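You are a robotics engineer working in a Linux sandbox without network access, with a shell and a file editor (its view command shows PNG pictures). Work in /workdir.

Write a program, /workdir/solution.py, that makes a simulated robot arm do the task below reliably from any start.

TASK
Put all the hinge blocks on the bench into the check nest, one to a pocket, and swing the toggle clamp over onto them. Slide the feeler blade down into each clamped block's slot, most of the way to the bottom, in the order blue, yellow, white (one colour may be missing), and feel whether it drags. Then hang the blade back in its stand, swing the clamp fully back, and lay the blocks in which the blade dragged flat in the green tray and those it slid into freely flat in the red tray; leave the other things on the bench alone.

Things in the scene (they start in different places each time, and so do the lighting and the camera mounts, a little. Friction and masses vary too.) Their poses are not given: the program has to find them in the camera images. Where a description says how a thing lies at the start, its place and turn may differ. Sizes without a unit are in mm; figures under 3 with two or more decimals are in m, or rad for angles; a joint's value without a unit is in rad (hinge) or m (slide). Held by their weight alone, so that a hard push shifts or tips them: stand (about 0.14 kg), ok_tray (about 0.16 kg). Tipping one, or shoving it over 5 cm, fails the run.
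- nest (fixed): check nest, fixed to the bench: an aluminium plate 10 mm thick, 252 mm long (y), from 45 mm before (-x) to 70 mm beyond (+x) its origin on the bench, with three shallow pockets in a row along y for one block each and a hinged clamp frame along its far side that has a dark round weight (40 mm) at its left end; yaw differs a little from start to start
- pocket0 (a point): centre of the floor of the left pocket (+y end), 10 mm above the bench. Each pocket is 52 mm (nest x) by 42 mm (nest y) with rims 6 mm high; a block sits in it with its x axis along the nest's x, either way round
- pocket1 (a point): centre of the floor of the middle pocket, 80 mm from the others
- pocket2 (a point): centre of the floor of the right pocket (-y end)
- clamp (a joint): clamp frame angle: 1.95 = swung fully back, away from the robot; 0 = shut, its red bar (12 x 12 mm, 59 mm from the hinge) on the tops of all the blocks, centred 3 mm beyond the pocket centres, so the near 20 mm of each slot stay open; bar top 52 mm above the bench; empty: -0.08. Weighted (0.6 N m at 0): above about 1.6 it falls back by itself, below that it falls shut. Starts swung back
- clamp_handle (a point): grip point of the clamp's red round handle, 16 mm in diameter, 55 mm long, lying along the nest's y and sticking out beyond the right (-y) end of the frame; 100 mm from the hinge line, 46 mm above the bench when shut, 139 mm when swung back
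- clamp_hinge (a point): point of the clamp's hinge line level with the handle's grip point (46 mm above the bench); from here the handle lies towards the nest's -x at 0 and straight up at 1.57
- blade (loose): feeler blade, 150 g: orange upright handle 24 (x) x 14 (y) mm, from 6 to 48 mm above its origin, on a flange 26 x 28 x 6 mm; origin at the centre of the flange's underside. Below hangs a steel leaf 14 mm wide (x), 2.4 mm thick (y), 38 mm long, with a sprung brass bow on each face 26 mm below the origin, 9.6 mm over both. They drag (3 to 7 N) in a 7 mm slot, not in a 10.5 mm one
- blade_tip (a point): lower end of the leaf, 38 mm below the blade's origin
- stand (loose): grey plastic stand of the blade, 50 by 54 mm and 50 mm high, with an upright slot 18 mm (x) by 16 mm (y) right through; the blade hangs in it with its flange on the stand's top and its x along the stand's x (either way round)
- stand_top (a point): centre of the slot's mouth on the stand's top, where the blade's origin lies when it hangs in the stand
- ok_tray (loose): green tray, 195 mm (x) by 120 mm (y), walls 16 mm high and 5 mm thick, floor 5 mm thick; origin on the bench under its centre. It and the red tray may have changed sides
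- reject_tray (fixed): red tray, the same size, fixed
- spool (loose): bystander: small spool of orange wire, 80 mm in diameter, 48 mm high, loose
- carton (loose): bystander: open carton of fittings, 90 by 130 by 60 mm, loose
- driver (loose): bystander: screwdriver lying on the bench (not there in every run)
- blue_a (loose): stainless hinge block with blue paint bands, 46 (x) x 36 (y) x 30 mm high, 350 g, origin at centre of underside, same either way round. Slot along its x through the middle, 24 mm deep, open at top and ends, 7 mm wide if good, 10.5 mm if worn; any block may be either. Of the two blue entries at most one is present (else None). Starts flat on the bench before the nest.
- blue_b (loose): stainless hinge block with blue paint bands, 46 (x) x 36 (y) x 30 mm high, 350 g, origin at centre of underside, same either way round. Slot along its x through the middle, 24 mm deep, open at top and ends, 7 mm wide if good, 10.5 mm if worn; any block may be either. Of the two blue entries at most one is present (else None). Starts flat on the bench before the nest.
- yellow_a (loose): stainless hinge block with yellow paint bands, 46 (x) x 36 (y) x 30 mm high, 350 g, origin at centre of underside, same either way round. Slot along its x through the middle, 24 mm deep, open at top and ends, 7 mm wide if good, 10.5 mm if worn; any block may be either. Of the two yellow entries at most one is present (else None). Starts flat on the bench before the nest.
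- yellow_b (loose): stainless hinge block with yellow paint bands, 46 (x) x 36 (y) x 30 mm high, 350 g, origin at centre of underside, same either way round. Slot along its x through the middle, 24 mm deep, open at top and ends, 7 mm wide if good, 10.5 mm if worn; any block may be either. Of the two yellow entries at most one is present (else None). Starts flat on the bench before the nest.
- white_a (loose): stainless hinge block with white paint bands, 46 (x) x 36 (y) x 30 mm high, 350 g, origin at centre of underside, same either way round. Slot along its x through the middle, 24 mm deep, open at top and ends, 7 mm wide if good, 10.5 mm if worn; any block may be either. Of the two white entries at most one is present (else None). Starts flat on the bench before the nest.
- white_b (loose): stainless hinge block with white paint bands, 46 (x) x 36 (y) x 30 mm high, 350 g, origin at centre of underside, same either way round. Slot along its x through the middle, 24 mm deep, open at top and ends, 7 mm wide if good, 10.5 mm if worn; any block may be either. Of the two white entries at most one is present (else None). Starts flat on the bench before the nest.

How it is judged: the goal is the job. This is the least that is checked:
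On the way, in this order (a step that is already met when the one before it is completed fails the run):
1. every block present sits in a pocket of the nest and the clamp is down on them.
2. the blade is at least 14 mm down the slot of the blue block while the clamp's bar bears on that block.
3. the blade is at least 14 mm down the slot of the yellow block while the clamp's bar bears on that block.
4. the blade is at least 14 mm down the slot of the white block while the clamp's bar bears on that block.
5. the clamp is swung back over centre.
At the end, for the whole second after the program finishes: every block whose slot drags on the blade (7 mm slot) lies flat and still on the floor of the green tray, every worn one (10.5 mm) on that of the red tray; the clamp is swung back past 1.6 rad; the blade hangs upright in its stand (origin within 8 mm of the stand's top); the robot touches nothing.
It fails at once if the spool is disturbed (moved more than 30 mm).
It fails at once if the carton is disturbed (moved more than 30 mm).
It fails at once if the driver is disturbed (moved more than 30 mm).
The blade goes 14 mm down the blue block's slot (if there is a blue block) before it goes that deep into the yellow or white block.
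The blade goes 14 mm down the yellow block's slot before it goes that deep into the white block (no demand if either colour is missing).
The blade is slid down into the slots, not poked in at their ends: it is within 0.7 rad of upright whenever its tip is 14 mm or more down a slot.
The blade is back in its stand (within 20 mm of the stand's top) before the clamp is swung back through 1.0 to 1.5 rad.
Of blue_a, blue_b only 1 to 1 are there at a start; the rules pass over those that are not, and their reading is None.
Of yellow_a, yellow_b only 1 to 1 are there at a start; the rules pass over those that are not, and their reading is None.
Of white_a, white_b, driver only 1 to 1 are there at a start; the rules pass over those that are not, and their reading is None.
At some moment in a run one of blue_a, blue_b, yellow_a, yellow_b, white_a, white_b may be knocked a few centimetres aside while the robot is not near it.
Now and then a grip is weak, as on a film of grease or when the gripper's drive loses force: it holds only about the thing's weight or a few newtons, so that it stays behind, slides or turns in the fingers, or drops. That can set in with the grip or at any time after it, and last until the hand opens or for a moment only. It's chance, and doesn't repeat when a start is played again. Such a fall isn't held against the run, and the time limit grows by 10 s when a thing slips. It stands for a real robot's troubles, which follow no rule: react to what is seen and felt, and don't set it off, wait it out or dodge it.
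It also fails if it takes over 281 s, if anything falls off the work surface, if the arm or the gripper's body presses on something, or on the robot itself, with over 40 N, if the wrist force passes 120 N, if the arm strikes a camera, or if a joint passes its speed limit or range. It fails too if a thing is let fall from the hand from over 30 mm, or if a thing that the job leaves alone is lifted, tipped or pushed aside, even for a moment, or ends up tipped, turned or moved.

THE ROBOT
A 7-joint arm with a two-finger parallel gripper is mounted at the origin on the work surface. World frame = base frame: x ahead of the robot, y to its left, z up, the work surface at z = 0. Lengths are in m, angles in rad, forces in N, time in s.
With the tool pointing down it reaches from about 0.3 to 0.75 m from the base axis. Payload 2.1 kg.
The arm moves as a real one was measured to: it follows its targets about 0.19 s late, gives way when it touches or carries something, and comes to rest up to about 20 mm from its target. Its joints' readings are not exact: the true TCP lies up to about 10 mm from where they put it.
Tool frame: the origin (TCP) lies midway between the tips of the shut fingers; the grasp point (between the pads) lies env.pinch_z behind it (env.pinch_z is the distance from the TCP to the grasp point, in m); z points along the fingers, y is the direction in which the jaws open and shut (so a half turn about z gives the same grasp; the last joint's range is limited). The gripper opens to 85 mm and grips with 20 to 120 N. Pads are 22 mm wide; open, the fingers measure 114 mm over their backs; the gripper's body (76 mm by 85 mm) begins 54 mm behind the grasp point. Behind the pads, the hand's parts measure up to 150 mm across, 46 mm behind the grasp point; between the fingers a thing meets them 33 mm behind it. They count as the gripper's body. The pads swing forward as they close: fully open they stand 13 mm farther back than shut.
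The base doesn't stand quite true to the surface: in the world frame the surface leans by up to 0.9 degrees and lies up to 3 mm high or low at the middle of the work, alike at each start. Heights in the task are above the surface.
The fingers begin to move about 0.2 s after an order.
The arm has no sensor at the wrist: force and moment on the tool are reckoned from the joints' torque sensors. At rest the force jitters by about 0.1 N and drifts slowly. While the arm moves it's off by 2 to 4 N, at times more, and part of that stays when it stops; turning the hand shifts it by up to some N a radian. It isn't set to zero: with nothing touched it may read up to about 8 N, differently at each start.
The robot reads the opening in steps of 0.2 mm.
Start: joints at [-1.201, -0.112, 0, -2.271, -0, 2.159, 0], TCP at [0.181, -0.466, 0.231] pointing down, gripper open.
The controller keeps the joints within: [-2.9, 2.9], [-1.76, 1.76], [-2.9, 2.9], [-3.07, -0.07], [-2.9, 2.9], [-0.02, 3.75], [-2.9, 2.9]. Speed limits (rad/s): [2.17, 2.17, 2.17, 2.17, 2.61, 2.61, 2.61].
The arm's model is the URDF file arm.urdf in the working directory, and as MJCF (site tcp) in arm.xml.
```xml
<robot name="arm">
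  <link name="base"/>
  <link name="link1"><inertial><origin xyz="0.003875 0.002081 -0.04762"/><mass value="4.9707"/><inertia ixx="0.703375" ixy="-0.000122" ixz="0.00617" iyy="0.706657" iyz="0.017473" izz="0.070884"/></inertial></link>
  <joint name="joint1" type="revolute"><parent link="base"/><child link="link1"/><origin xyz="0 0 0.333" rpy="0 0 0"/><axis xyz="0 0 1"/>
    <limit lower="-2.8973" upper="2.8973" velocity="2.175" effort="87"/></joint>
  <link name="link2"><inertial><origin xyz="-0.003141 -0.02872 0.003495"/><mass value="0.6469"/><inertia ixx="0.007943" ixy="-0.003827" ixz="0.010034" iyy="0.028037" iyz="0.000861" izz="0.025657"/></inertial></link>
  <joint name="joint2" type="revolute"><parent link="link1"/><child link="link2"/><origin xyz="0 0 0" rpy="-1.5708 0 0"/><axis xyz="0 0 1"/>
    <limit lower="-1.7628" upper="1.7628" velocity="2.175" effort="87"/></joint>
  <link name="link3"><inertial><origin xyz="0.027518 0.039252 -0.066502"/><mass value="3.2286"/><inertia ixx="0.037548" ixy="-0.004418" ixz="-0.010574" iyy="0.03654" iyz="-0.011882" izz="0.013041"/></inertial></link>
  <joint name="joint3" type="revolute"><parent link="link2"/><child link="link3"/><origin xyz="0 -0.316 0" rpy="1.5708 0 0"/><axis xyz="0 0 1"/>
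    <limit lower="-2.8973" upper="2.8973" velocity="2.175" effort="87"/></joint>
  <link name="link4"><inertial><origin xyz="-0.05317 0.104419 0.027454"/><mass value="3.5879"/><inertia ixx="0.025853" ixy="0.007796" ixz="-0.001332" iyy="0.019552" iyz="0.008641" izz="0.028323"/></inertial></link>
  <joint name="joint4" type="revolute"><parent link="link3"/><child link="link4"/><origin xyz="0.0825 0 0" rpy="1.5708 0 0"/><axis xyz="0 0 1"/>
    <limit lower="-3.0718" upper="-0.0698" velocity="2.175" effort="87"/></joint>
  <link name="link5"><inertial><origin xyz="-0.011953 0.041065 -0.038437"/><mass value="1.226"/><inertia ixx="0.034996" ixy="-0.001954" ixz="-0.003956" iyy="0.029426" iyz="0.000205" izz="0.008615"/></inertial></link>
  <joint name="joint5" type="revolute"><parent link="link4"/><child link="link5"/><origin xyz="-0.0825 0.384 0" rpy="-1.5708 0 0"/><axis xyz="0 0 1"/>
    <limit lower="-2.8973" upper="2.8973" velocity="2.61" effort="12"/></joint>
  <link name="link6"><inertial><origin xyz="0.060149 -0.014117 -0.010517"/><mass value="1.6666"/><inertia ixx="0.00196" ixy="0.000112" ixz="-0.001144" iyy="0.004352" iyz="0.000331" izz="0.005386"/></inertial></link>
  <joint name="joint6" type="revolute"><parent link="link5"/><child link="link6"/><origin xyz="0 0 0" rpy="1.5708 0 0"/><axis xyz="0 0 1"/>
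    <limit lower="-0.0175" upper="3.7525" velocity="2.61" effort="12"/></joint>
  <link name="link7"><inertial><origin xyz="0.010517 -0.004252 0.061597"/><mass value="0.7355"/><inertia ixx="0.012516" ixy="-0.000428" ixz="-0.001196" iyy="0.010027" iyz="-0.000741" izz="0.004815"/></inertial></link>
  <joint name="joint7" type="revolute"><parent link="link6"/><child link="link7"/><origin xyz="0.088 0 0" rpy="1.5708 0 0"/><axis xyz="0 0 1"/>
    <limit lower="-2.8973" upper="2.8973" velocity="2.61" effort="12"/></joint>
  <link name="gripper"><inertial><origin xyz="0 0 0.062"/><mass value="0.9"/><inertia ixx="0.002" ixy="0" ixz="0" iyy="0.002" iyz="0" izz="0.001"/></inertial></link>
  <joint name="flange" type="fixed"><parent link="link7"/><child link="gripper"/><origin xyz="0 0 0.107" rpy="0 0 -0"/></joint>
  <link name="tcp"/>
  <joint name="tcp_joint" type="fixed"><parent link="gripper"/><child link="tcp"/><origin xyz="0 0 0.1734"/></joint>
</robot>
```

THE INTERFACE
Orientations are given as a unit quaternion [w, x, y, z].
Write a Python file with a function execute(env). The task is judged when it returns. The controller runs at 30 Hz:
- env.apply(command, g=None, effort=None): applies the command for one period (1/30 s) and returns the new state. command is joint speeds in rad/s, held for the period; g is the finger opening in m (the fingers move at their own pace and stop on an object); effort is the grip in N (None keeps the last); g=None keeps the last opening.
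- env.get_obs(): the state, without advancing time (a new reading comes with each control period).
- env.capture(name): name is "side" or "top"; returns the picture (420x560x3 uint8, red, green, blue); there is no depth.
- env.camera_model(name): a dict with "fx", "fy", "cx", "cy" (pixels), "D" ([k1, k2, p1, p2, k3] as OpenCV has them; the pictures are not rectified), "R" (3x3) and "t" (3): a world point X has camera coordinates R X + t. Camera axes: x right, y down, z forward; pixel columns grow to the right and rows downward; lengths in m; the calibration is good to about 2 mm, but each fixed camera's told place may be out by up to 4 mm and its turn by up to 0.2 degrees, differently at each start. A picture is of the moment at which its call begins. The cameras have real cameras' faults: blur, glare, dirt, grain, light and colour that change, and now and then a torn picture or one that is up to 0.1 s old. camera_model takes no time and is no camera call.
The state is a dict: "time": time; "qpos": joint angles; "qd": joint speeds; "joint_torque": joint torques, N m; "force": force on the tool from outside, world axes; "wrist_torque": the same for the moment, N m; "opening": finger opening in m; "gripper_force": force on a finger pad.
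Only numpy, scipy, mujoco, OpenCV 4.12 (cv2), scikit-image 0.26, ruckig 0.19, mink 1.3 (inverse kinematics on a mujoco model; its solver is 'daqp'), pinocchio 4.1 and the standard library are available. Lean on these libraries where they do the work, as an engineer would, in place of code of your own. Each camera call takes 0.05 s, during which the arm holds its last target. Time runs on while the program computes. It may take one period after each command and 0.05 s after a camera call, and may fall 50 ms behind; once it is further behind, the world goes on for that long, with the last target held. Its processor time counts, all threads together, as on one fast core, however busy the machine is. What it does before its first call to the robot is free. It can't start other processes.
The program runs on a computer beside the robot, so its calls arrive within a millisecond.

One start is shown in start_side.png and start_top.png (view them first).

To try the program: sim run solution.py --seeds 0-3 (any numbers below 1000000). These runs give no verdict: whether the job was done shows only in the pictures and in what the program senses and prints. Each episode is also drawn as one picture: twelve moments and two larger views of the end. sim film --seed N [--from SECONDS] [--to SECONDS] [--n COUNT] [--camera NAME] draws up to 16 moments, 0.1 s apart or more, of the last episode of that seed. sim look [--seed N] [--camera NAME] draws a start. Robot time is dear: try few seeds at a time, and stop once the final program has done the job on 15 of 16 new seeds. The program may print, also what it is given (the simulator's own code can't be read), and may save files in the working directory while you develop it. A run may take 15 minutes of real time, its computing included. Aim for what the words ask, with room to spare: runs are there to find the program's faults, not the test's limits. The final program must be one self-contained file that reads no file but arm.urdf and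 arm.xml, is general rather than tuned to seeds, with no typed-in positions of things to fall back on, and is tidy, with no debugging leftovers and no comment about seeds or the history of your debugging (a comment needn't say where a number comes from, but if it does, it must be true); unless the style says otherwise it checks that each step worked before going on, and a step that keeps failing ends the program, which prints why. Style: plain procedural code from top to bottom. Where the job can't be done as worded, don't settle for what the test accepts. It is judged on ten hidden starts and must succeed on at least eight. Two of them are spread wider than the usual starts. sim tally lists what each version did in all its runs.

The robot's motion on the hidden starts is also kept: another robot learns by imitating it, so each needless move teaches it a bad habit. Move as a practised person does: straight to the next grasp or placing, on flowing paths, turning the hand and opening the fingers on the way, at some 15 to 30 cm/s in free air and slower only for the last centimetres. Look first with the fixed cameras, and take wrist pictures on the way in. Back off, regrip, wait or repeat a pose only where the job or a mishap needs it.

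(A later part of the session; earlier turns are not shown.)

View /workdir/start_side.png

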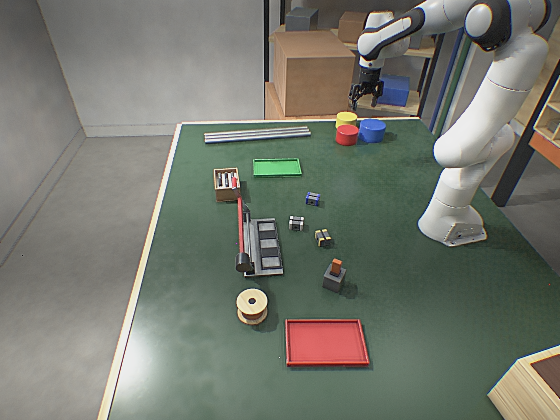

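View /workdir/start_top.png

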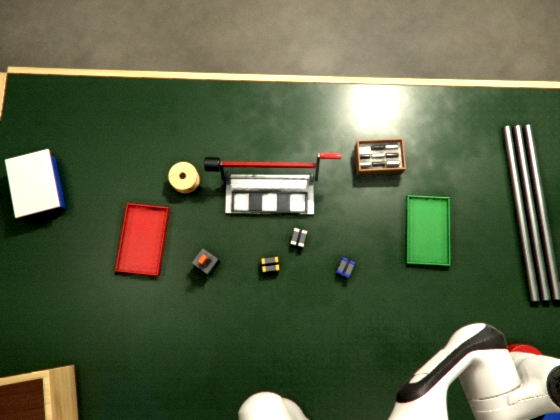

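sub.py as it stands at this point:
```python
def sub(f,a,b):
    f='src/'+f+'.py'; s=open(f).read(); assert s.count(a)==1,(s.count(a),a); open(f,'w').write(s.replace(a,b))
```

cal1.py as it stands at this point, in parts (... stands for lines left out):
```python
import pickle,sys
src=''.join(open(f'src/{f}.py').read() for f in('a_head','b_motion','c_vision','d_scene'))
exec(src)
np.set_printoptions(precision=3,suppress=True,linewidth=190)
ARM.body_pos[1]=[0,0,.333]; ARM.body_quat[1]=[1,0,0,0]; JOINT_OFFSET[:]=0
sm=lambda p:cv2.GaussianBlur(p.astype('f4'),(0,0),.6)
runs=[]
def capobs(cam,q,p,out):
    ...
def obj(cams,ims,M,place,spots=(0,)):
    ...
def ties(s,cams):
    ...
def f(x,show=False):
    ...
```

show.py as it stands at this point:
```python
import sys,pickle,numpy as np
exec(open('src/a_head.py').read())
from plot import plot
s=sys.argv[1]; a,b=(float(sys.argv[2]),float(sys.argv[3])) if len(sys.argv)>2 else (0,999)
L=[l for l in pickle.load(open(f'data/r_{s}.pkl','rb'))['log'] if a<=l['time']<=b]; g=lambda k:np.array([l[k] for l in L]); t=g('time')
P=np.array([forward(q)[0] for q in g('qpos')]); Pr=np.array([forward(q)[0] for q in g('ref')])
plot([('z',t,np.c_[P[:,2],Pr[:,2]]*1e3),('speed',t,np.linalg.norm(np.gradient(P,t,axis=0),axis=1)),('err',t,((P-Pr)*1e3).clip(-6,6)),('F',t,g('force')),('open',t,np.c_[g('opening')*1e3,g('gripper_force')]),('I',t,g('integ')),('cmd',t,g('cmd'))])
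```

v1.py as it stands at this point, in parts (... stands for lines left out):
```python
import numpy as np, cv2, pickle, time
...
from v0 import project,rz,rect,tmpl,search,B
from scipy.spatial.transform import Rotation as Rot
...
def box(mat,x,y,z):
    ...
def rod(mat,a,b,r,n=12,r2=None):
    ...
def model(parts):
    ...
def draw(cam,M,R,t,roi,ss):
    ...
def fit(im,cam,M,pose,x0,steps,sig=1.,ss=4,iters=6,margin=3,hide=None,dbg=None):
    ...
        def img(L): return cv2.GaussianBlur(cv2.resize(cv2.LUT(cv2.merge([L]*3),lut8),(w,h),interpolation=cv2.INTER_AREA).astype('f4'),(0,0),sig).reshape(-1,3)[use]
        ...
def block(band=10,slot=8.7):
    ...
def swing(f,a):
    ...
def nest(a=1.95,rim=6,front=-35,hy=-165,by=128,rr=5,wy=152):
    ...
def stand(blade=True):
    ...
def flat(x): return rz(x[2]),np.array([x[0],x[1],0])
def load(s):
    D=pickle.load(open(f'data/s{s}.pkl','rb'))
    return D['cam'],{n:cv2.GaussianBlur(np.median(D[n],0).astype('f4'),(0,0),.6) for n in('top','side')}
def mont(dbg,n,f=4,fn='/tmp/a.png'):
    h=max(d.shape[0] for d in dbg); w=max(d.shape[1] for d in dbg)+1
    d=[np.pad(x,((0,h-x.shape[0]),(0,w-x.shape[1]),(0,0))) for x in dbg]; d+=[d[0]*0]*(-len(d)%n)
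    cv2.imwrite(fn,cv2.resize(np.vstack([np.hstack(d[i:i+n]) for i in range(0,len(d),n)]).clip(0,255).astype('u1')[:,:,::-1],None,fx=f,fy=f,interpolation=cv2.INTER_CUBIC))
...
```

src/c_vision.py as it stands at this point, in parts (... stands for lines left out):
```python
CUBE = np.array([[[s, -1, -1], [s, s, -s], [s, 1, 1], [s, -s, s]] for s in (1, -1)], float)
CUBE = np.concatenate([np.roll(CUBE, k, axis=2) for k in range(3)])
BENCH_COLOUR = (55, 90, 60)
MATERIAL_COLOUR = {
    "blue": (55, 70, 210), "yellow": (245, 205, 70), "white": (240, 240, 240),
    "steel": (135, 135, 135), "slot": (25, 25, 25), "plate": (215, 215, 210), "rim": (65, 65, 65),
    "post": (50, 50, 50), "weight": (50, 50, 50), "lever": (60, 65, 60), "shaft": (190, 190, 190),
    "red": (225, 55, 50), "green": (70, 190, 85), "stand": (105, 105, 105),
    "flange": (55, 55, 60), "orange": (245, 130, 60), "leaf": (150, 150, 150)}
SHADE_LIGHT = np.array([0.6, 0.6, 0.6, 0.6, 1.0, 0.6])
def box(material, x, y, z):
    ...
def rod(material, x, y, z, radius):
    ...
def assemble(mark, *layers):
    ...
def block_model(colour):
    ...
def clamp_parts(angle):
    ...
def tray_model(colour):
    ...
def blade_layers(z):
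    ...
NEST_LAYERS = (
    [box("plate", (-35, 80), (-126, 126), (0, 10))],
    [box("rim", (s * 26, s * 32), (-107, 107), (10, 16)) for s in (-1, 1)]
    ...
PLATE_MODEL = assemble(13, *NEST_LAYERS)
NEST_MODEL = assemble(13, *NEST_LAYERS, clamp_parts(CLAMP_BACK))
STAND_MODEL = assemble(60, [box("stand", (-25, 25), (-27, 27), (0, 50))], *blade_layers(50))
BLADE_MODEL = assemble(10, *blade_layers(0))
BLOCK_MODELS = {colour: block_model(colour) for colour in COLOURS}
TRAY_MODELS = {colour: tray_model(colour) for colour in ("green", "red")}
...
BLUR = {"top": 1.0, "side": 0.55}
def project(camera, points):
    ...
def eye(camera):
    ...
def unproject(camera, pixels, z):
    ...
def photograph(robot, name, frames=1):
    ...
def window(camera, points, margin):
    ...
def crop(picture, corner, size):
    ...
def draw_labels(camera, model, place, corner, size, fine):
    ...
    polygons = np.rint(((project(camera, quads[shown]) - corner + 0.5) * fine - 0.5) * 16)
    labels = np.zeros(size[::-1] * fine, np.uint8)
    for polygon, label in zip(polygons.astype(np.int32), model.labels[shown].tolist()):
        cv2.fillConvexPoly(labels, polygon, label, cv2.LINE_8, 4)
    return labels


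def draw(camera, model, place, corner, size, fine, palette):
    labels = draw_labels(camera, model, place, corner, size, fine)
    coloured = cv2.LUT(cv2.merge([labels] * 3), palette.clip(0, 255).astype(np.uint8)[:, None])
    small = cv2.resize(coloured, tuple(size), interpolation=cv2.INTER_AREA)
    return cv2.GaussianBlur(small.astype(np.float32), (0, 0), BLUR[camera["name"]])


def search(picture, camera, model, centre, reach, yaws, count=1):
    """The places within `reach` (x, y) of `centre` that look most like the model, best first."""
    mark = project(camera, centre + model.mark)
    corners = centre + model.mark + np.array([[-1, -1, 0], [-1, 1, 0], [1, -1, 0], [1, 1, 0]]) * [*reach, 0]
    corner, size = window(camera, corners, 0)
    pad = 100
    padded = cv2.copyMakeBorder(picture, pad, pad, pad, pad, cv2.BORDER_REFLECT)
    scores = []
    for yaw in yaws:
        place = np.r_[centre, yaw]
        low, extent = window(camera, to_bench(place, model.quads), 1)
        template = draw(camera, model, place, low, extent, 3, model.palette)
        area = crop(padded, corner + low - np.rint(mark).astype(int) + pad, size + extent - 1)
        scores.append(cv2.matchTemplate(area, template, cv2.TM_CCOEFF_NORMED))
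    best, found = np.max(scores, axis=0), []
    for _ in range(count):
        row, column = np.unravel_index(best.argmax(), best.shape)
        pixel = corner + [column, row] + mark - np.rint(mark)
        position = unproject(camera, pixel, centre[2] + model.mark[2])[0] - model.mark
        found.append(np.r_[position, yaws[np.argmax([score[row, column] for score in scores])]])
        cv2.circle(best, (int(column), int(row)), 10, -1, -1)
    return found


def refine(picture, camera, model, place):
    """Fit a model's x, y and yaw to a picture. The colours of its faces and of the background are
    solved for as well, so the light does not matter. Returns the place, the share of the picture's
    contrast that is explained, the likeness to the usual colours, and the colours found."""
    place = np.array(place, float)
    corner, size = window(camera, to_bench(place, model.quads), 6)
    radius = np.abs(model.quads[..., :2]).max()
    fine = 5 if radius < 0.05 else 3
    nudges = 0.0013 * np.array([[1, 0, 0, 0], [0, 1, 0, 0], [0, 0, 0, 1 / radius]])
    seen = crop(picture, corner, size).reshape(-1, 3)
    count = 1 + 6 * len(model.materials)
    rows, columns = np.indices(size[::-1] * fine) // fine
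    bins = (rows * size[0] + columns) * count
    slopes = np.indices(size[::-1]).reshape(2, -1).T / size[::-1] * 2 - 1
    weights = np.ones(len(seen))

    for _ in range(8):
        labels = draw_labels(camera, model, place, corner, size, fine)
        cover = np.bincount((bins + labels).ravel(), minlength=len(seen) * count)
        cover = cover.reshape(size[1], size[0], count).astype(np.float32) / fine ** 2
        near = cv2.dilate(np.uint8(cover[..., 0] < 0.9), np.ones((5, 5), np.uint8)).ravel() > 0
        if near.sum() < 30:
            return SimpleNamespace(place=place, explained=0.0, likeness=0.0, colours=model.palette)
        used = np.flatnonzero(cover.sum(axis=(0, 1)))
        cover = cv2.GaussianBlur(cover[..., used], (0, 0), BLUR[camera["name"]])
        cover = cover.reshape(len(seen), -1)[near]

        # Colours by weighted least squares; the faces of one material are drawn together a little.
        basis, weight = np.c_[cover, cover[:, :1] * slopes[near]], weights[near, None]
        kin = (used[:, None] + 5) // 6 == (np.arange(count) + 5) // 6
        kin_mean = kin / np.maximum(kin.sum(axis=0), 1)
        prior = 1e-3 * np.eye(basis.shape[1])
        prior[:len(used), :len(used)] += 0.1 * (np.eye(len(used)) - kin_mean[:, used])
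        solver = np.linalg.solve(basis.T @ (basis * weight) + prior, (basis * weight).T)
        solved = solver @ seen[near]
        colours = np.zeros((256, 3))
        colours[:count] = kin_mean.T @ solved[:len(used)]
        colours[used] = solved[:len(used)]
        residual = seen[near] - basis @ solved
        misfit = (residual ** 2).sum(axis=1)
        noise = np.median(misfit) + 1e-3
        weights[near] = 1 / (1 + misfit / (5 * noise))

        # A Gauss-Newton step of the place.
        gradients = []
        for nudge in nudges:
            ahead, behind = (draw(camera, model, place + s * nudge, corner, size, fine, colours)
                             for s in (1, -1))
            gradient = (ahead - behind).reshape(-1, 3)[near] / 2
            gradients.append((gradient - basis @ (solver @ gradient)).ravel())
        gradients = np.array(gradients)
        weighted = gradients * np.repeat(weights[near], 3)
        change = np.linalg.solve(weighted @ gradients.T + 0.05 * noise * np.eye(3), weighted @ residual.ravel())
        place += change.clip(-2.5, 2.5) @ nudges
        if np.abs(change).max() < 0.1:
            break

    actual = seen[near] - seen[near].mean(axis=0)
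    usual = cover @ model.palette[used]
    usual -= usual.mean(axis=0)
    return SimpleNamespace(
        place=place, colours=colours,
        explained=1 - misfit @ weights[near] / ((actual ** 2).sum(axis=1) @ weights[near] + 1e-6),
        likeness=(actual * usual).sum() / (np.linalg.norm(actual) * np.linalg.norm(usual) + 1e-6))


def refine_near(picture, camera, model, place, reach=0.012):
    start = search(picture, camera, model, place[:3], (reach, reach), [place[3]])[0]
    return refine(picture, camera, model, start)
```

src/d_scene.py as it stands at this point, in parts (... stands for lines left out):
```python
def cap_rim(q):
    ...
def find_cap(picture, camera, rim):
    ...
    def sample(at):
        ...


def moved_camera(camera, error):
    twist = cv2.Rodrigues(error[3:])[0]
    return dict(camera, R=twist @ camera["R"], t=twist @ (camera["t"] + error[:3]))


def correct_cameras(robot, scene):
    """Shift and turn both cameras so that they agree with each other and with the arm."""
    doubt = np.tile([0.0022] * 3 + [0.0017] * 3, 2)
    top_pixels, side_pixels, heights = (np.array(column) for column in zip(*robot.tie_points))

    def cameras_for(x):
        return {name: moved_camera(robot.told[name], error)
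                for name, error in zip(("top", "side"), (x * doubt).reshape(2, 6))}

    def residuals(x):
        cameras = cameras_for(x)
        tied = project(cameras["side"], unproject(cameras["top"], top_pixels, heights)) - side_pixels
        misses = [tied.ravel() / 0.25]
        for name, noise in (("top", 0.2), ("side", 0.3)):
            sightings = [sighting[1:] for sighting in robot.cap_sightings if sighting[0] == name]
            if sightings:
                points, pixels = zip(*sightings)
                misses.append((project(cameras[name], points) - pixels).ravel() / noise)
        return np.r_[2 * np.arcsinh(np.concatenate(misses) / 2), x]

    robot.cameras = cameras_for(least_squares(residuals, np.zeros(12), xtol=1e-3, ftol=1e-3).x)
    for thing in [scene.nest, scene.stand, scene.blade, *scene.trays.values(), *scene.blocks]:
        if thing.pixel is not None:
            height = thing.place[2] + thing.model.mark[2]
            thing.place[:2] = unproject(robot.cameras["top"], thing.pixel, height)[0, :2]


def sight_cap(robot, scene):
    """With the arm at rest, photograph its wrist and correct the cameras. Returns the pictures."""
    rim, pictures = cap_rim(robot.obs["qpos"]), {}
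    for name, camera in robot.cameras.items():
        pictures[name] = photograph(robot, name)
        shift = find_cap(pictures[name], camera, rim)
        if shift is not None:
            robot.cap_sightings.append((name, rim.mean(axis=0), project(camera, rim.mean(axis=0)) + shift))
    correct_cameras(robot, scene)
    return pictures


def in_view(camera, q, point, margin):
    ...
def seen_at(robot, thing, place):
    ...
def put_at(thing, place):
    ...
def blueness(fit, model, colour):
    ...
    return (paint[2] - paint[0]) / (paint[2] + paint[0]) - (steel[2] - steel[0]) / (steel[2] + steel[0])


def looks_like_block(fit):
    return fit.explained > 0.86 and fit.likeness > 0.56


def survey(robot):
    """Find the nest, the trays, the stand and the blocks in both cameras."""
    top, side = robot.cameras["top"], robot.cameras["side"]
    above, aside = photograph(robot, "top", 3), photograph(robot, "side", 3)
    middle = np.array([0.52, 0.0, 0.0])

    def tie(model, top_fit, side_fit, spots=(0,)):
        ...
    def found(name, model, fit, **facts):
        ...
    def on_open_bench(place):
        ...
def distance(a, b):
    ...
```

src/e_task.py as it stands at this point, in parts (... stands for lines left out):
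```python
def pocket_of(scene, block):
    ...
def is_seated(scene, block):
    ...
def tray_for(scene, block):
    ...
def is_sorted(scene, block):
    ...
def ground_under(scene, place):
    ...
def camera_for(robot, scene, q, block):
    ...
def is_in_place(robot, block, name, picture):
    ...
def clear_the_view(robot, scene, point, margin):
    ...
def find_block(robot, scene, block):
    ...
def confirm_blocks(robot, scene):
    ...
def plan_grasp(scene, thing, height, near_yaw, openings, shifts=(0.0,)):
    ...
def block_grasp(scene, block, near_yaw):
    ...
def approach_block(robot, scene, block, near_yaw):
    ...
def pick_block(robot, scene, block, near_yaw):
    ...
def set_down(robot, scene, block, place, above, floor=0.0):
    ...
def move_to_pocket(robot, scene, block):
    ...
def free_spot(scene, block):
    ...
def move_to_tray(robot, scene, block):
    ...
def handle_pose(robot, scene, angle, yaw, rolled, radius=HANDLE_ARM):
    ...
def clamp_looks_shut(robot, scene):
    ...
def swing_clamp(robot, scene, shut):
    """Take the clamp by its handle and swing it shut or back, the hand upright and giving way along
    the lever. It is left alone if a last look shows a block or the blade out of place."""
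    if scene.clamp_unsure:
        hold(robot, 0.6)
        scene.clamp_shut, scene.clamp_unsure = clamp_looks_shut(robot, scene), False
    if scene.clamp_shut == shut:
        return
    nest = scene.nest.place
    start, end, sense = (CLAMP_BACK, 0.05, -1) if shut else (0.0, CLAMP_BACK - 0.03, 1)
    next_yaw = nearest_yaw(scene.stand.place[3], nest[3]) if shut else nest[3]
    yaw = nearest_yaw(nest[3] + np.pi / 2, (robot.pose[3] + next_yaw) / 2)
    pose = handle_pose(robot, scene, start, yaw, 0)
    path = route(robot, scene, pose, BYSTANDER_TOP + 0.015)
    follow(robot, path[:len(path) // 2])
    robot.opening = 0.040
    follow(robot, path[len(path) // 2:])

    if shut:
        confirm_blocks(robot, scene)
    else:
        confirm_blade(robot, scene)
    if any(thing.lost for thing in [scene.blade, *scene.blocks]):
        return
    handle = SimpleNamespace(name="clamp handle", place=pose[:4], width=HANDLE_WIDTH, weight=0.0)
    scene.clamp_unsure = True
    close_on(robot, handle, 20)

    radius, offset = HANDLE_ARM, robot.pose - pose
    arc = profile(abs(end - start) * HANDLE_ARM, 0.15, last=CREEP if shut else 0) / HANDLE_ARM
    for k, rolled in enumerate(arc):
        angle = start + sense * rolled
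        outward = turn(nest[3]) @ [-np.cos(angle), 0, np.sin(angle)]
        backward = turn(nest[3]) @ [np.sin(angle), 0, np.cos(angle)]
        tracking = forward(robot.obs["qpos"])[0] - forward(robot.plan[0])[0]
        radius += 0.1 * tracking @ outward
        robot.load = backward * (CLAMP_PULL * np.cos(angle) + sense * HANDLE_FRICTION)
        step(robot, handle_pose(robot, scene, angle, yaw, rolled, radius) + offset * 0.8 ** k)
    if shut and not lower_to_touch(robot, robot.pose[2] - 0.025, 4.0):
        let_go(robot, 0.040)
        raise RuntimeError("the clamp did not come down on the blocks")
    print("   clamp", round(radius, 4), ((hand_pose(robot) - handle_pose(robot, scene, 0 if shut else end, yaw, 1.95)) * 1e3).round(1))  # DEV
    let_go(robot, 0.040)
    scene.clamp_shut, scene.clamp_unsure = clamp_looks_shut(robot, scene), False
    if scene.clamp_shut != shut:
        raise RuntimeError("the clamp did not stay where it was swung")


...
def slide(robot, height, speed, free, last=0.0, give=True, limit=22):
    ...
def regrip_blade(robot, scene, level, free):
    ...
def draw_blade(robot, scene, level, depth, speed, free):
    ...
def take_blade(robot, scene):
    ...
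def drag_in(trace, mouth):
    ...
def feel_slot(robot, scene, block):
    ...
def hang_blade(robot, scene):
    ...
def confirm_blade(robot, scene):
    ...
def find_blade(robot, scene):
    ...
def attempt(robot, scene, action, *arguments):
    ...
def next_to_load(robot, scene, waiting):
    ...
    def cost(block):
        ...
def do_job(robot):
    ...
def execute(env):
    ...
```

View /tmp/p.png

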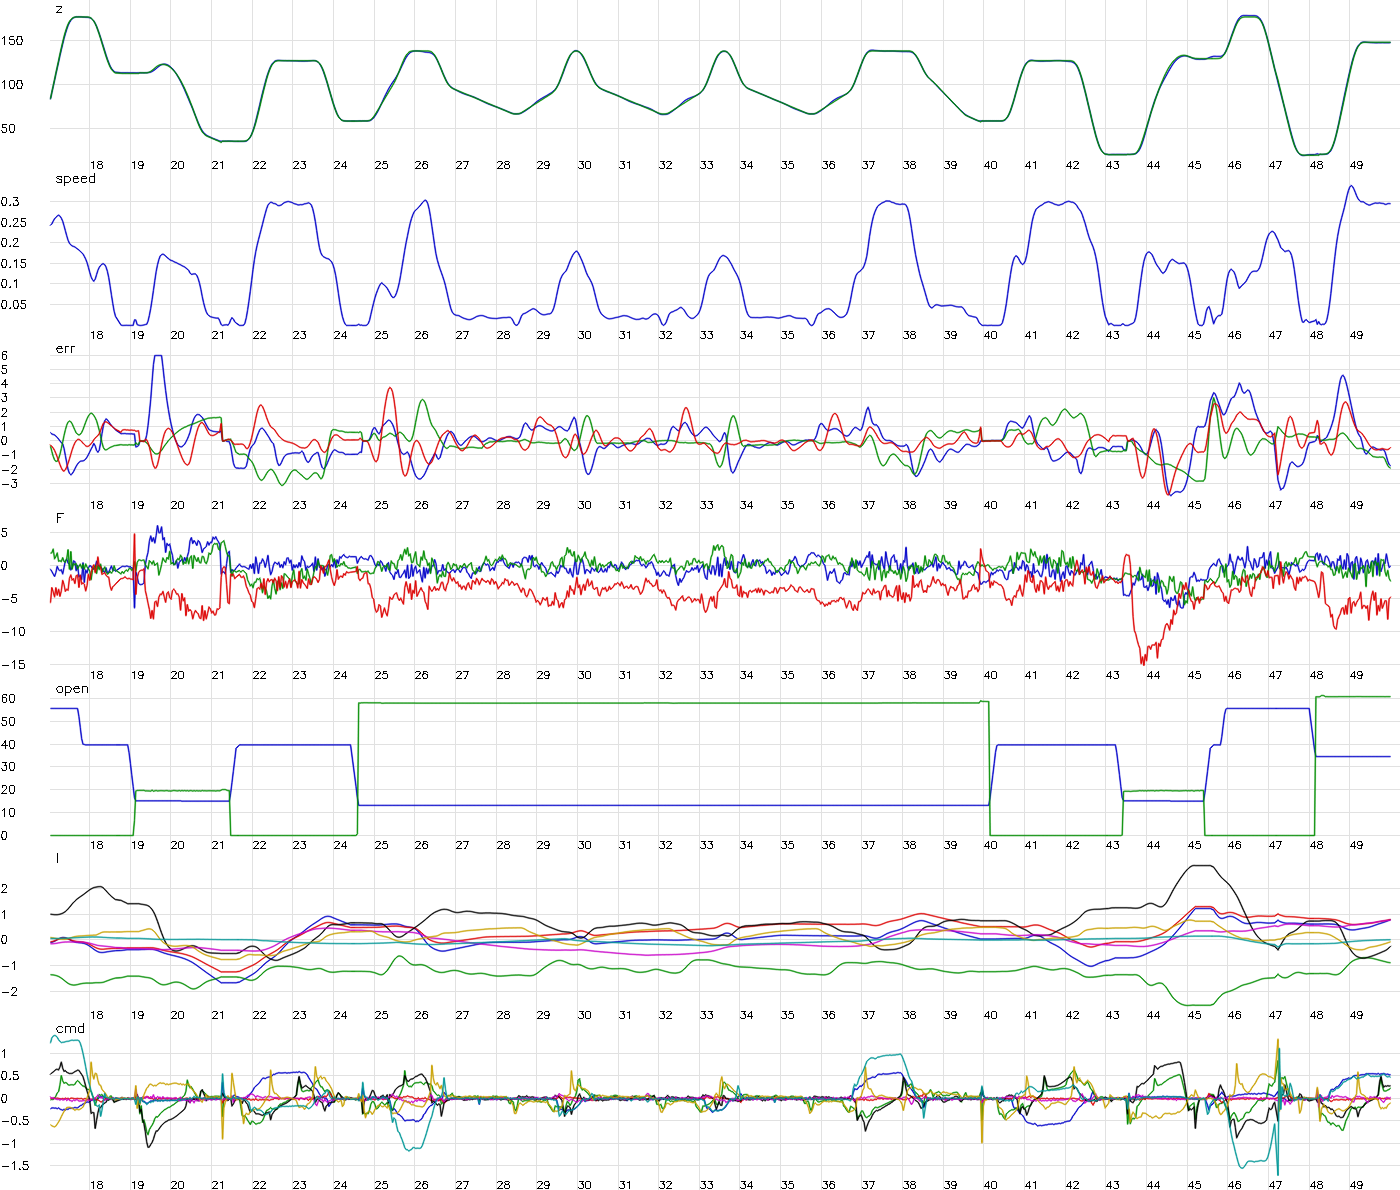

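```bash
cd /workdir; python3 show.py 2 53 60; cat > crops.py <<'E'
import pickle,numpy as np,cv2,sys
exec(''.join(open(f'src/{f}.py').read() for f in('a_head','c_vision')))
s,a,b,x,y=sys.argv[1],*map(float,sys.argv[2:6]); r=int(sys.argv[6]) if len(sys.argv)>6 else 40
D=pickle.load(open(f'data/r_{s}.pkl','rb')); out=[]; last={}
for n,o,p in D['pics']:
    if a<=o['time']<=b and o['time']-last.get(n,-9)>.5:
        last[n]=o['time']; u=project(D['robot'].cameras[n],[x,y,.02]).astype(int)+100; p=np.pad(p,((100,100),(100,100),(0,0)))
        z=cv2.resize(p[u[1]-r:u[1]+r,u[0]-r:u[0]+r],(400,400),interpolation=cv2.INTER_CUBIC); cv2.putText(z,f"{n} {o['time']:.1f}",(5,18),0,.6,(255,255,0),2); out.append(z)
out=out[:8]; out+=[out[0]*0]*(-len(out)%4)
cv2.imwrite('/tmp/a.png',np.vstack([np.hstack(out[i:i+4]) for i in range(0,len(out),4)])[:,:,::-1])
E
python3 crops.py 2 53 68 .41 .44
```

View /tmp/p.png

View /tmp/a.png

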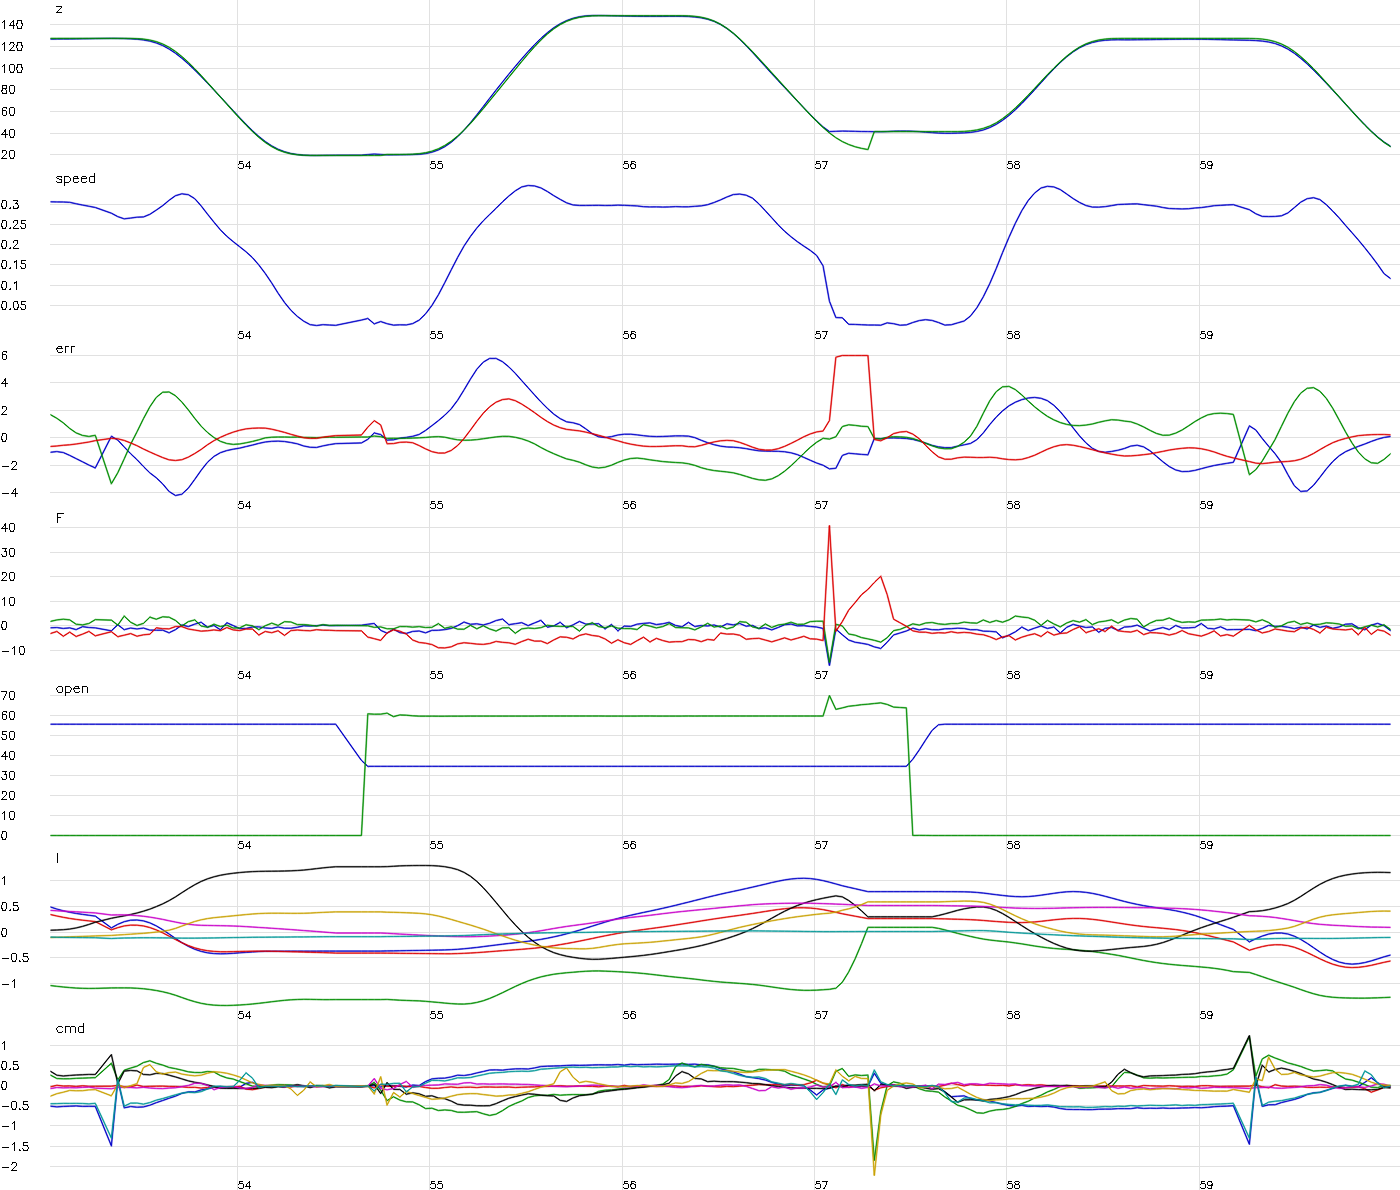

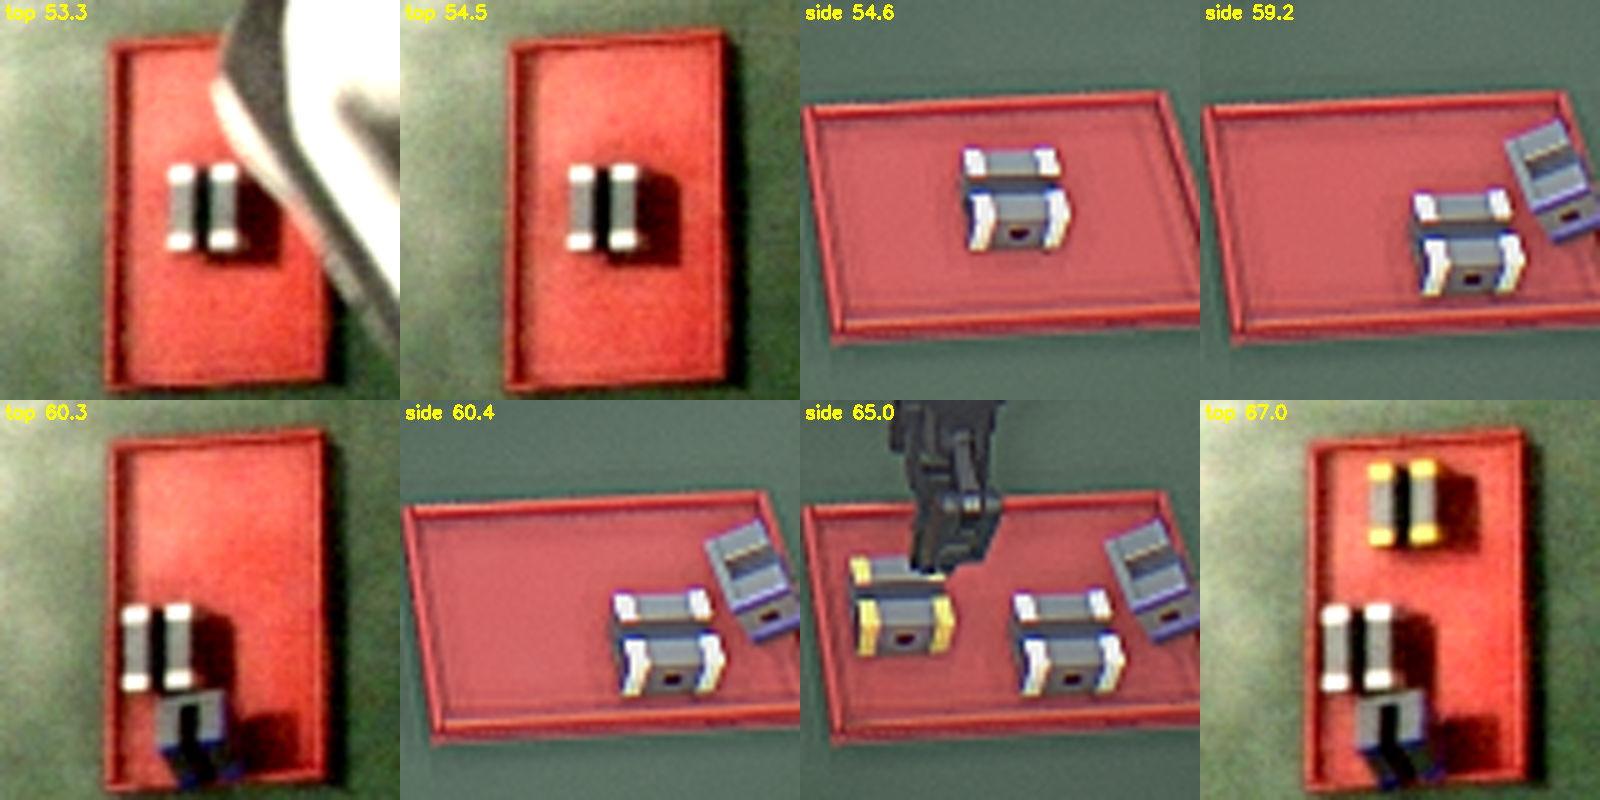

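```bash
cd /workdir; cat >> sub.py <<'E'
def between(f,a,b,new):
    f='src/'+f+'.py'; s=open(f).read(); i=s.index(a); j=s.index(b,i) if b else len(s); open(f,'w').write(s[:i]+new+s[j:])
E
python3 - <<'E'
from sub import *
between('c_vision','def draw(camera','def refine_near','''def draw(camera, model, place, corner, size, fine, palette):
    """The model as the camera would see it, and as a fourth channel the share of background."""
    labels = draw_labels(camera, model, place, corner, size, fine)
    table = np.c_[palette.clip(0, 255), 255 * (np.arange(256) == 0)].astype(np.uint8)
    small = cv2.resize(cv2.LUT(cv2.merge([labels] * 4), table[:, None]), tuple(size), interpolation=cv2.INTER_AREA)
    small = cv2.GaussianBlur(small.astype(np.float32), (0, 0), BLUR[camera["name"]])
    return small[..., :3], small[..., 3:] / 255


def search(picture, camera, model, centre, reach, yaws, count=1, on_bench=True):
    """The places within `reach` (x, y) of `centre` that look most like the model, best first. The
    model's surroundings count only if it is known to stand on the bare bench."""
    mark = project(camera, centre + model.mark)
    corners = centre + model.mark + np.array([[-1, -1, 0], [-1, 1, 0], [1, -1, 0], [1, 1, 0]]) * [*reach, 0]
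    corner, size = window(camera, corners, 0)
    pad = 100
    padded = cv2.copyMakeBorder(picture, pad, pad, pad, pad, cv2.BORDER_REFLECT)
    scores = []
    for yaw in yaws:
        place = np.r_[centre, yaw]
        low, extent = window(camera, to_bench(place, model.quads), 1)
        template, outside = draw(camera, model, place, low, extent, 3, model.palette)
        area = crop(padded, corner + low - np.rint(mark).astype(int) + pad, size + extent - 1)
        mask = None if on_bench else np.uint8(outside < 0.25)
        score = cv2.matchTemplate(area, np.ascontiguousarray(template), cv2.TM_CCOEFF_NORMED, mask=mask)
        scores.append(np.where(np.abs(score) <= 1, score, 0))
    best, found = np.max(scores, axis=0), []
    for _ in range(count):
        row, column = np.unravel_index(best.argmax(), best.shape)
        pixel = corner + [column, row] + mark - np.rint(mark)
        position = unproject(camera, pixel, centre[2] + model.mark[2])[0] - model.mark
        found.append(np.r_[position, yaws[np.argmax([score[row, column] for score in scores])]])
        cv2.circle(best, (int(column), int(row)), 10, -1, -1)
    return found


def refine(picture, camera, model, place, backdrop=None):
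    """Fit a model's x, y and yaw to a picture. The colours of its faces and of the background are
    solved for as well, so the light does not matter; `backdrop` is a picture without the thing.
    Returns the place, the share of the contrast that the model explains, its likeness to the usual
    colours, and the colours found."""
    place = np.array(place, float)
    corner, size = window(camera, to_bench(place, model.quads), 6)
    radius = np.abs(model.quads[..., :2]).max()
    fine = 5 if radius < 0.05 else 3
    nudges = 0.0013 * np.array([[1, 0, 0, 0], [0, 1, 0, 0], [0, 0, 0, 1 / radius]])
    seen = crop(picture, corner, size).reshape(-1, 3)
    count = 1 + 6 * len(model.materials)
    rows, columns = np.indices(size[::-1] * fine) // fine
    bins = (rows * size[0] + columns) * count
    ground = np.c_[np.ones(len(seen)), np.indices(size[::-1]).reshape(2, -1).T / size[::-1] * 2 - 1]
    if backdrop is not None:
        ground = np.c_[ground, crop(backdrop, corner, size).mean(axis=2).ravel() / 100]
    weights = np.ones(len(seen))

    for _ in range(8):
        labels = draw_labels(camera, model, place, corner, size, fine)
        cover = np.bincount((bins + labels).ravel(), minlength=len(seen) * count)
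        cover = cover.reshape(size[1], size[0], count).astype(np.float32) / fine ** 2
        near = cv2.dilate(np.uint8(cover[..., 0] < 0.9), np.ones((5, 5), np.uint8)).ravel() > 0
        if near.sum() < 30:
            return SimpleNamespace(place=place, explained=0.0, likeness=0.0, colours=model.palette)
        used = 1 + np.flatnonzero(cover[..., 1:].sum(axis=(0, 1)))
        cover = cv2.GaussianBlur(cover[..., used], (0, 0), BLUR[camera["name"]]).reshape(len(seen), -1)[near]
        outside = 1 - cover.sum(axis=1, keepdims=True)

        # Colours by weighted least squares; the faces of one material are drawn together a little.
        basis, weight, faces = np.c_[cover, outside * ground[near]], weights[near, None], len(used)
        kin = (used[:, None] + 5) // 6 == (np.arange(count) + 5) // 6
        kin_mean = kin / np.maximum(kin.sum(axis=0), 1)
        prior = 1e-3 * np.eye(basis.shape[1])
        prior[:faces, :faces] += 0.1 * (np.eye(faces) - kin_mean[:, used])
        solver = np.linalg.solve(basis.T @ (basis * weight) + prior, (basis * weight).T)
        solved = solver @ seen[near]
        colours = np.zeros((256, 3))
        colours[:count] = kin_mean.T @ solved[:faces]
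        colours[used] = solved[:faces]
        behind = ground[near] @ solved[faces:]
        residual = seen[near] - basis @ solved
        misfit = (residual ** 2).sum(axis=1)
        noise = np.median(misfit) + 1e-3
        weights[near] = 1 / (1 + misfit / (5 * noise))

        # A Gauss-Newton step of the place.
        gradients = []
        for nudge in nudges:
            views = [draw(camera, model, place + s * nudge, corner, size, fine, colours) for s in (1, -1)]
            plus, minus = (rgb.reshape(-1, 3)[near] + share.reshape(-1, 1)[near] * behind for rgb, share in views)
            gradient = (plus - minus) / 2
            gradients.append((gradient - basis @ (solver @ gradient)).ravel())
        gradients = np.array(gradients)
        weighted = gradients * np.repeat(weights[near], 3)
        change = np.linalg.solve(weighted @ gradients.T + 0.05 * noise * np.eye(3), weighted @ residual.ravel())
        place += change.clip(-2.5, 2.5) @ nudges
        if np.abs(change).max() < 0.1:
            break

    usual = cover @ model.palette[used] + outside * BENCH_COLOUR
    if backdrop is None:
        compared, without = slice(None), seen[near].mean(axis=0)
    else:
        compared = outside[:, 0] < 0.2
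        without = ground[near] @ np.linalg.lstsq(ground[near], seen[near], rcond=None)[0]
    actual, usual = (part[compared] - part[compared].mean(axis=0) for part in (seen[near], usual))
    return SimpleNamespace(
        place=place, colours=colours,
        explained=1 - misfit @ weights[near] / (((seen[near] - without) ** 2).sum(axis=1) @ weights[near] + 1e-6),
        likeness=(actual * usual).sum() / (np.linalg.norm(actual) * np.linalg.norm(usual) + 1e-6))


''')
sub('d_scene','''    correct_cameras(robot, scene)
    return scene
''','''    scene.backdrops = {"top": without_blocks(above, top, blocks), "side": without_blocks(aside, side, blocks)}
    correct_cameras(robot, scene)
    return scene
''')
sub('d_scene','def survey(robot):','''def without_blocks(picture, camera, blocks):
    mask = np.zeros(picture.shape[:2], np.uint8)
    for block in blocks:
        corners = np.rint(project(camera, to_bench(block.place, block.model.quads))).astype(np.int32)
        cv2.fillConvexPoly(mask, cv2.convexHull(corners.reshape(-1, 2)), 1)
    mask = cv2.dilate(mask, np.ones((9, 9), np.uint8))
    return cv2.inpaint(picture.astype(np.uint8), mask, 2, cv2.INPAINT_TELEA).astype(np.float32)


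def survey(robot):''')
E
cat > t_bg.py <<'E'
import pickle,sys
exec(''.join(open(f'src/{f}.py').read() for f in('a_head','b_motion','c_vision','d_scene','e_task')))
np.set_printoptions(precision=3,suppress=True,linewidth=190)
sm=lambda p:cv2.GaussianBlur(p.astype('f4'),(0,0),.6)
class E:
    def __init__(s,P): s.P=list(P)
    def capture(s,n): return s.P.pop(0)[2]
for s in sys.argv[1:]:
    D=pickle.load(open(f'data/r_{s}.pkl','rb')); r=D['robot']; cams=r.cameras; r.env=E(D['pics']); r.cameras=dict(r.told); sc=survey(r); r.cameras=cams
    L=D['log']; places={b.name:[(0,b.place)] for b in sc.blocks}
    for a,b in zip(L,L[1:]):
        if a['held']!=b['held']:
            if b['held'] in places: places[b['held']].append((b['time']-1,None))
            if a['held'] in places: p=a['pose']; places[a['held']].append((b['time']+1,np.r_[p[:2],ground_under(sc,p),p[3]]))
    res={}
    for n,o,p in D['pics'][6:]:
        if any(l['held']=='blade' for l in L) and min(l['time'] for l in L if l['held']=='clamp handle')<o['time']<max(l['time'] for l in L if l['held']=='clamp handle'): continue
        for b in sc.blocks:
            pl=[x for t,x in places[b.name] if t<=o['time']][-1]
            if pl is None or not in_view(cams[n],o['qpos'],pl[:3]+b.model.mark,.02): continue
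            f=refine(sm(p),cams[n],b.model,pl,sc.backdrops[n]); k=(b.colour,n,pl[2].round(3))
            res.setdefault(k,[]).append((f.explained,f.likeness,distance(f.place,pl)*1e3))
            for d in([.02,0,0,0],[0,.025,0,0],[-.03,-.03,0,.3]):
                f=refine(sm(p),cams[n],b.model,pl+d,sc.backdrops[n])
                if distance(f.place,pl+d)<.005: res.setdefault('neg',[]).append((f.explained,f.likeness))
    for k,v in res.items():
        v=np.array(v); print(s,k if k=='neg' else (k[0],k[1],float(k[2])),len(v),v.min(0).round(2),v.max(0).round(2), v[v.sum(1).argmax()] if k=='neg' else '')
E
OMP_NUM_THREADS=1 python3 t_bg.py 0 2 3 4
```

```text
0 ('white', 'top', -0.0) 7 [0.94 0.94 0.11] [0.97 0.95 0.22] 
0 ('blue', 'side', -0.0) 4 [0.92 0.82 0.24] [0.93 0.83 0.37] 
0 neg 41 [-0.32 -0.4 ] [0.9  0.56] [0.904 0.559]
0 ('white', 'side', -0.0) 7 [0.92 0.85 0.49] [0.93 0.87 0.59] 
0 ('yellow', 'side', 0.01) 8 [0.87 0.71 3.07] [0.92 0.77 3.26] 
0 ('blue', 'top', 0.01) 6 [0.79 0.79 1.8 ] [0.85 0.95 3.84] 
0 ('yellow', 'top', 0.01) 4 [0.86 0.84 2.26] [0.88 0.91 2.63] 
0 ('blue', 'side', 0.01) 8 [0.88 0.79 2.41] [0.91 0.83 3.98] 
0 ('white', 'side', 0.01) 3 [0.92 0.84 0.98] [0.93 0.85 1.  ] 
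0 ('white', 'top', 0.005) 2 [0.96 0.95 1.06] [0.97 0.95 1.19] 
0 ('yellow', 'top', 0.005) 1 [0.95 0.9  1.14] [0.95 0.9  1.14] 
0 ('blue', 'side', 0.005) 1 [0.81 0.68 0.92] [0.81 0.68 0.92] 
0 ('yellow', 'side', 0.005) 1 [0.86 0.64 1.51] [0.86 0.64 1.51] 
0 ('white', 'side', 0.005) 1 [0.86 0.73 2.52] [0.86 0.73 2.52] 
2 ('blue', 'top', -0.0) 2 [0.96 0.9  0.57] [0.96 0.91 0.6 ] 
2 neg 119 [ 0.14 -0.33] [0.9  0.55] [0.896 0.546]
2 ('blue', 'side', -0.0) 4 [0.92 0.71 0.44] [0.92 0.73 0.48] 
2 ('yellow', 'side', -0.0) 5 [0.93 0.79 0.14] [0.95 0.8  0.24] 
2 ('white', 'side', 0.01) 5 [0.91 0.82 2.1 ] [0.92 0.83 2.42] 
2 ('blue', 'side', 0.01) 7 [0.88 0.76 2.25] [0.9  0.83 2.8 ] 
2 ('blue', 'top', 0.01) 4 [0.88 0.87 2.35] [0.93 0.94 4.  ] 
2 ('white', 'top', 0.01) 1 [0.95 0.97 2.54] [0.95 0.97 2.54] 
2 ('yellow', 'top', 0.01) 2 [0.9  0.94 2.71] [0.91 0.94 2.74] 
2 ('yellow', 'side', 0.01) 5 [0.93 0.75 2.58] [0.93 0.76 2.84] 
2 ('white', 'top', 0.005) 33 [ 0.25 -0.12  3.16] [ 0.96  0.95 11.47] 
2 ('white', 'side', 0.005) 3 [0.57 0.09 2.3 ] [0.93 0.86 7.35] 
2 ('blue', 'side', 0.005) 6 [0.21 0.23 4.  ] [0.23 0.24 4.17] 
2 ('blue', 'top', 0.005) 31 [ 0.33 -0.25  2.66] [ 0.37 -0.18  4.55] 
2 ('yellow', 'top', 0.005) 30 [0.94 0.89 2.54] [0.96 0.91 2.68] 
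3 ('yellow', 'top', -0.0) 2 [0.96 0.9  0.08] [0.97 0.91 0.21] 
3 neg 47 [ 0.04 -0.33] [0.87 0.49] [0.87  0.489]
3 ('blue', 'side', -0.0) 2 [0.9  0.83 0.09] [0.91 0.83 0.1 ] 
3 ('yellow', 'side', -0.0) 4 [0.9  0.77 0.12] [0.94 0.81 0.24] 
3 ('blue', 'top', -0.0) 3 [0.96 0.93 0.21] [0.98 0.94 0.55] 
3 ('white', 'side', 0.01) 5 [0.91 0.85 0.6 ] [0.93 0.86 0.71] 
3 ('yellow', 'top', 0.01) 2 [0.92 0.91 1.94] [0.93 0.91 1.99] 
3 ('white', 'top', 0.01) 2 [0.89 0.93 1.82] [0.95 0.94 1.95] 
3 ('yellow', 'side', 0.01) 6 [0.91 0.78 1.61] [0.93 0.79 1.75] 
3 ('blue', 'top', 0.01) 3 [0.89 0.68 1.44] [0.95 0.95 1.78] 
3 ('blue', 'side', 0.01) 4 [0.86 0.82 1.93] [0.89 0.84 2.01] 
3 ('white', 'top', 0.005) 2 [0.95 0.88 1.61] [0.95 0.88 1.62] 
3 ('white', 'side', 0.005) 4 [0.91 0.87 1.74] [0.91 0.87 1.8 ] 
3 ('blue', 'top', 0.005) 2 [0.96 0.93 1.54] [0.96 0.93 1.58] 
3 ('blue', 'side', 0.005) 1 [0.89 0.69 1.85] [0.89 0.69 1.85] 
4 ('blue', 'top', -0.0) 2 [0.83 0.63 0.4 ] [0.9  0.86 0.62] 
4 neg 45 [ 0.01 -0.46] [0.7 0.5] [0.441 0.503]
4 ('blue', 'side', -0.0) 4 [0.76 0.76 0.6 ] [0.83 0.8  1.1 ] 
4 ('yellow', 'side', 0.01) 2 [0.85 0.74 1.73] [0.86 0.77 2.07] 
4 ('blue', 'top', 0.01) 34 [0.73 0.72 1.06] [0.82 0.81 1.53] 
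4 ('blue', 'side', 0.01) 1 [0.81 0.79 1.91] [0.81 0.79 1.91] 
4 ('yellow', 'top', 0.01) 30 [0.85 0.85 1.39] [0.89 0.89 1.68]
```

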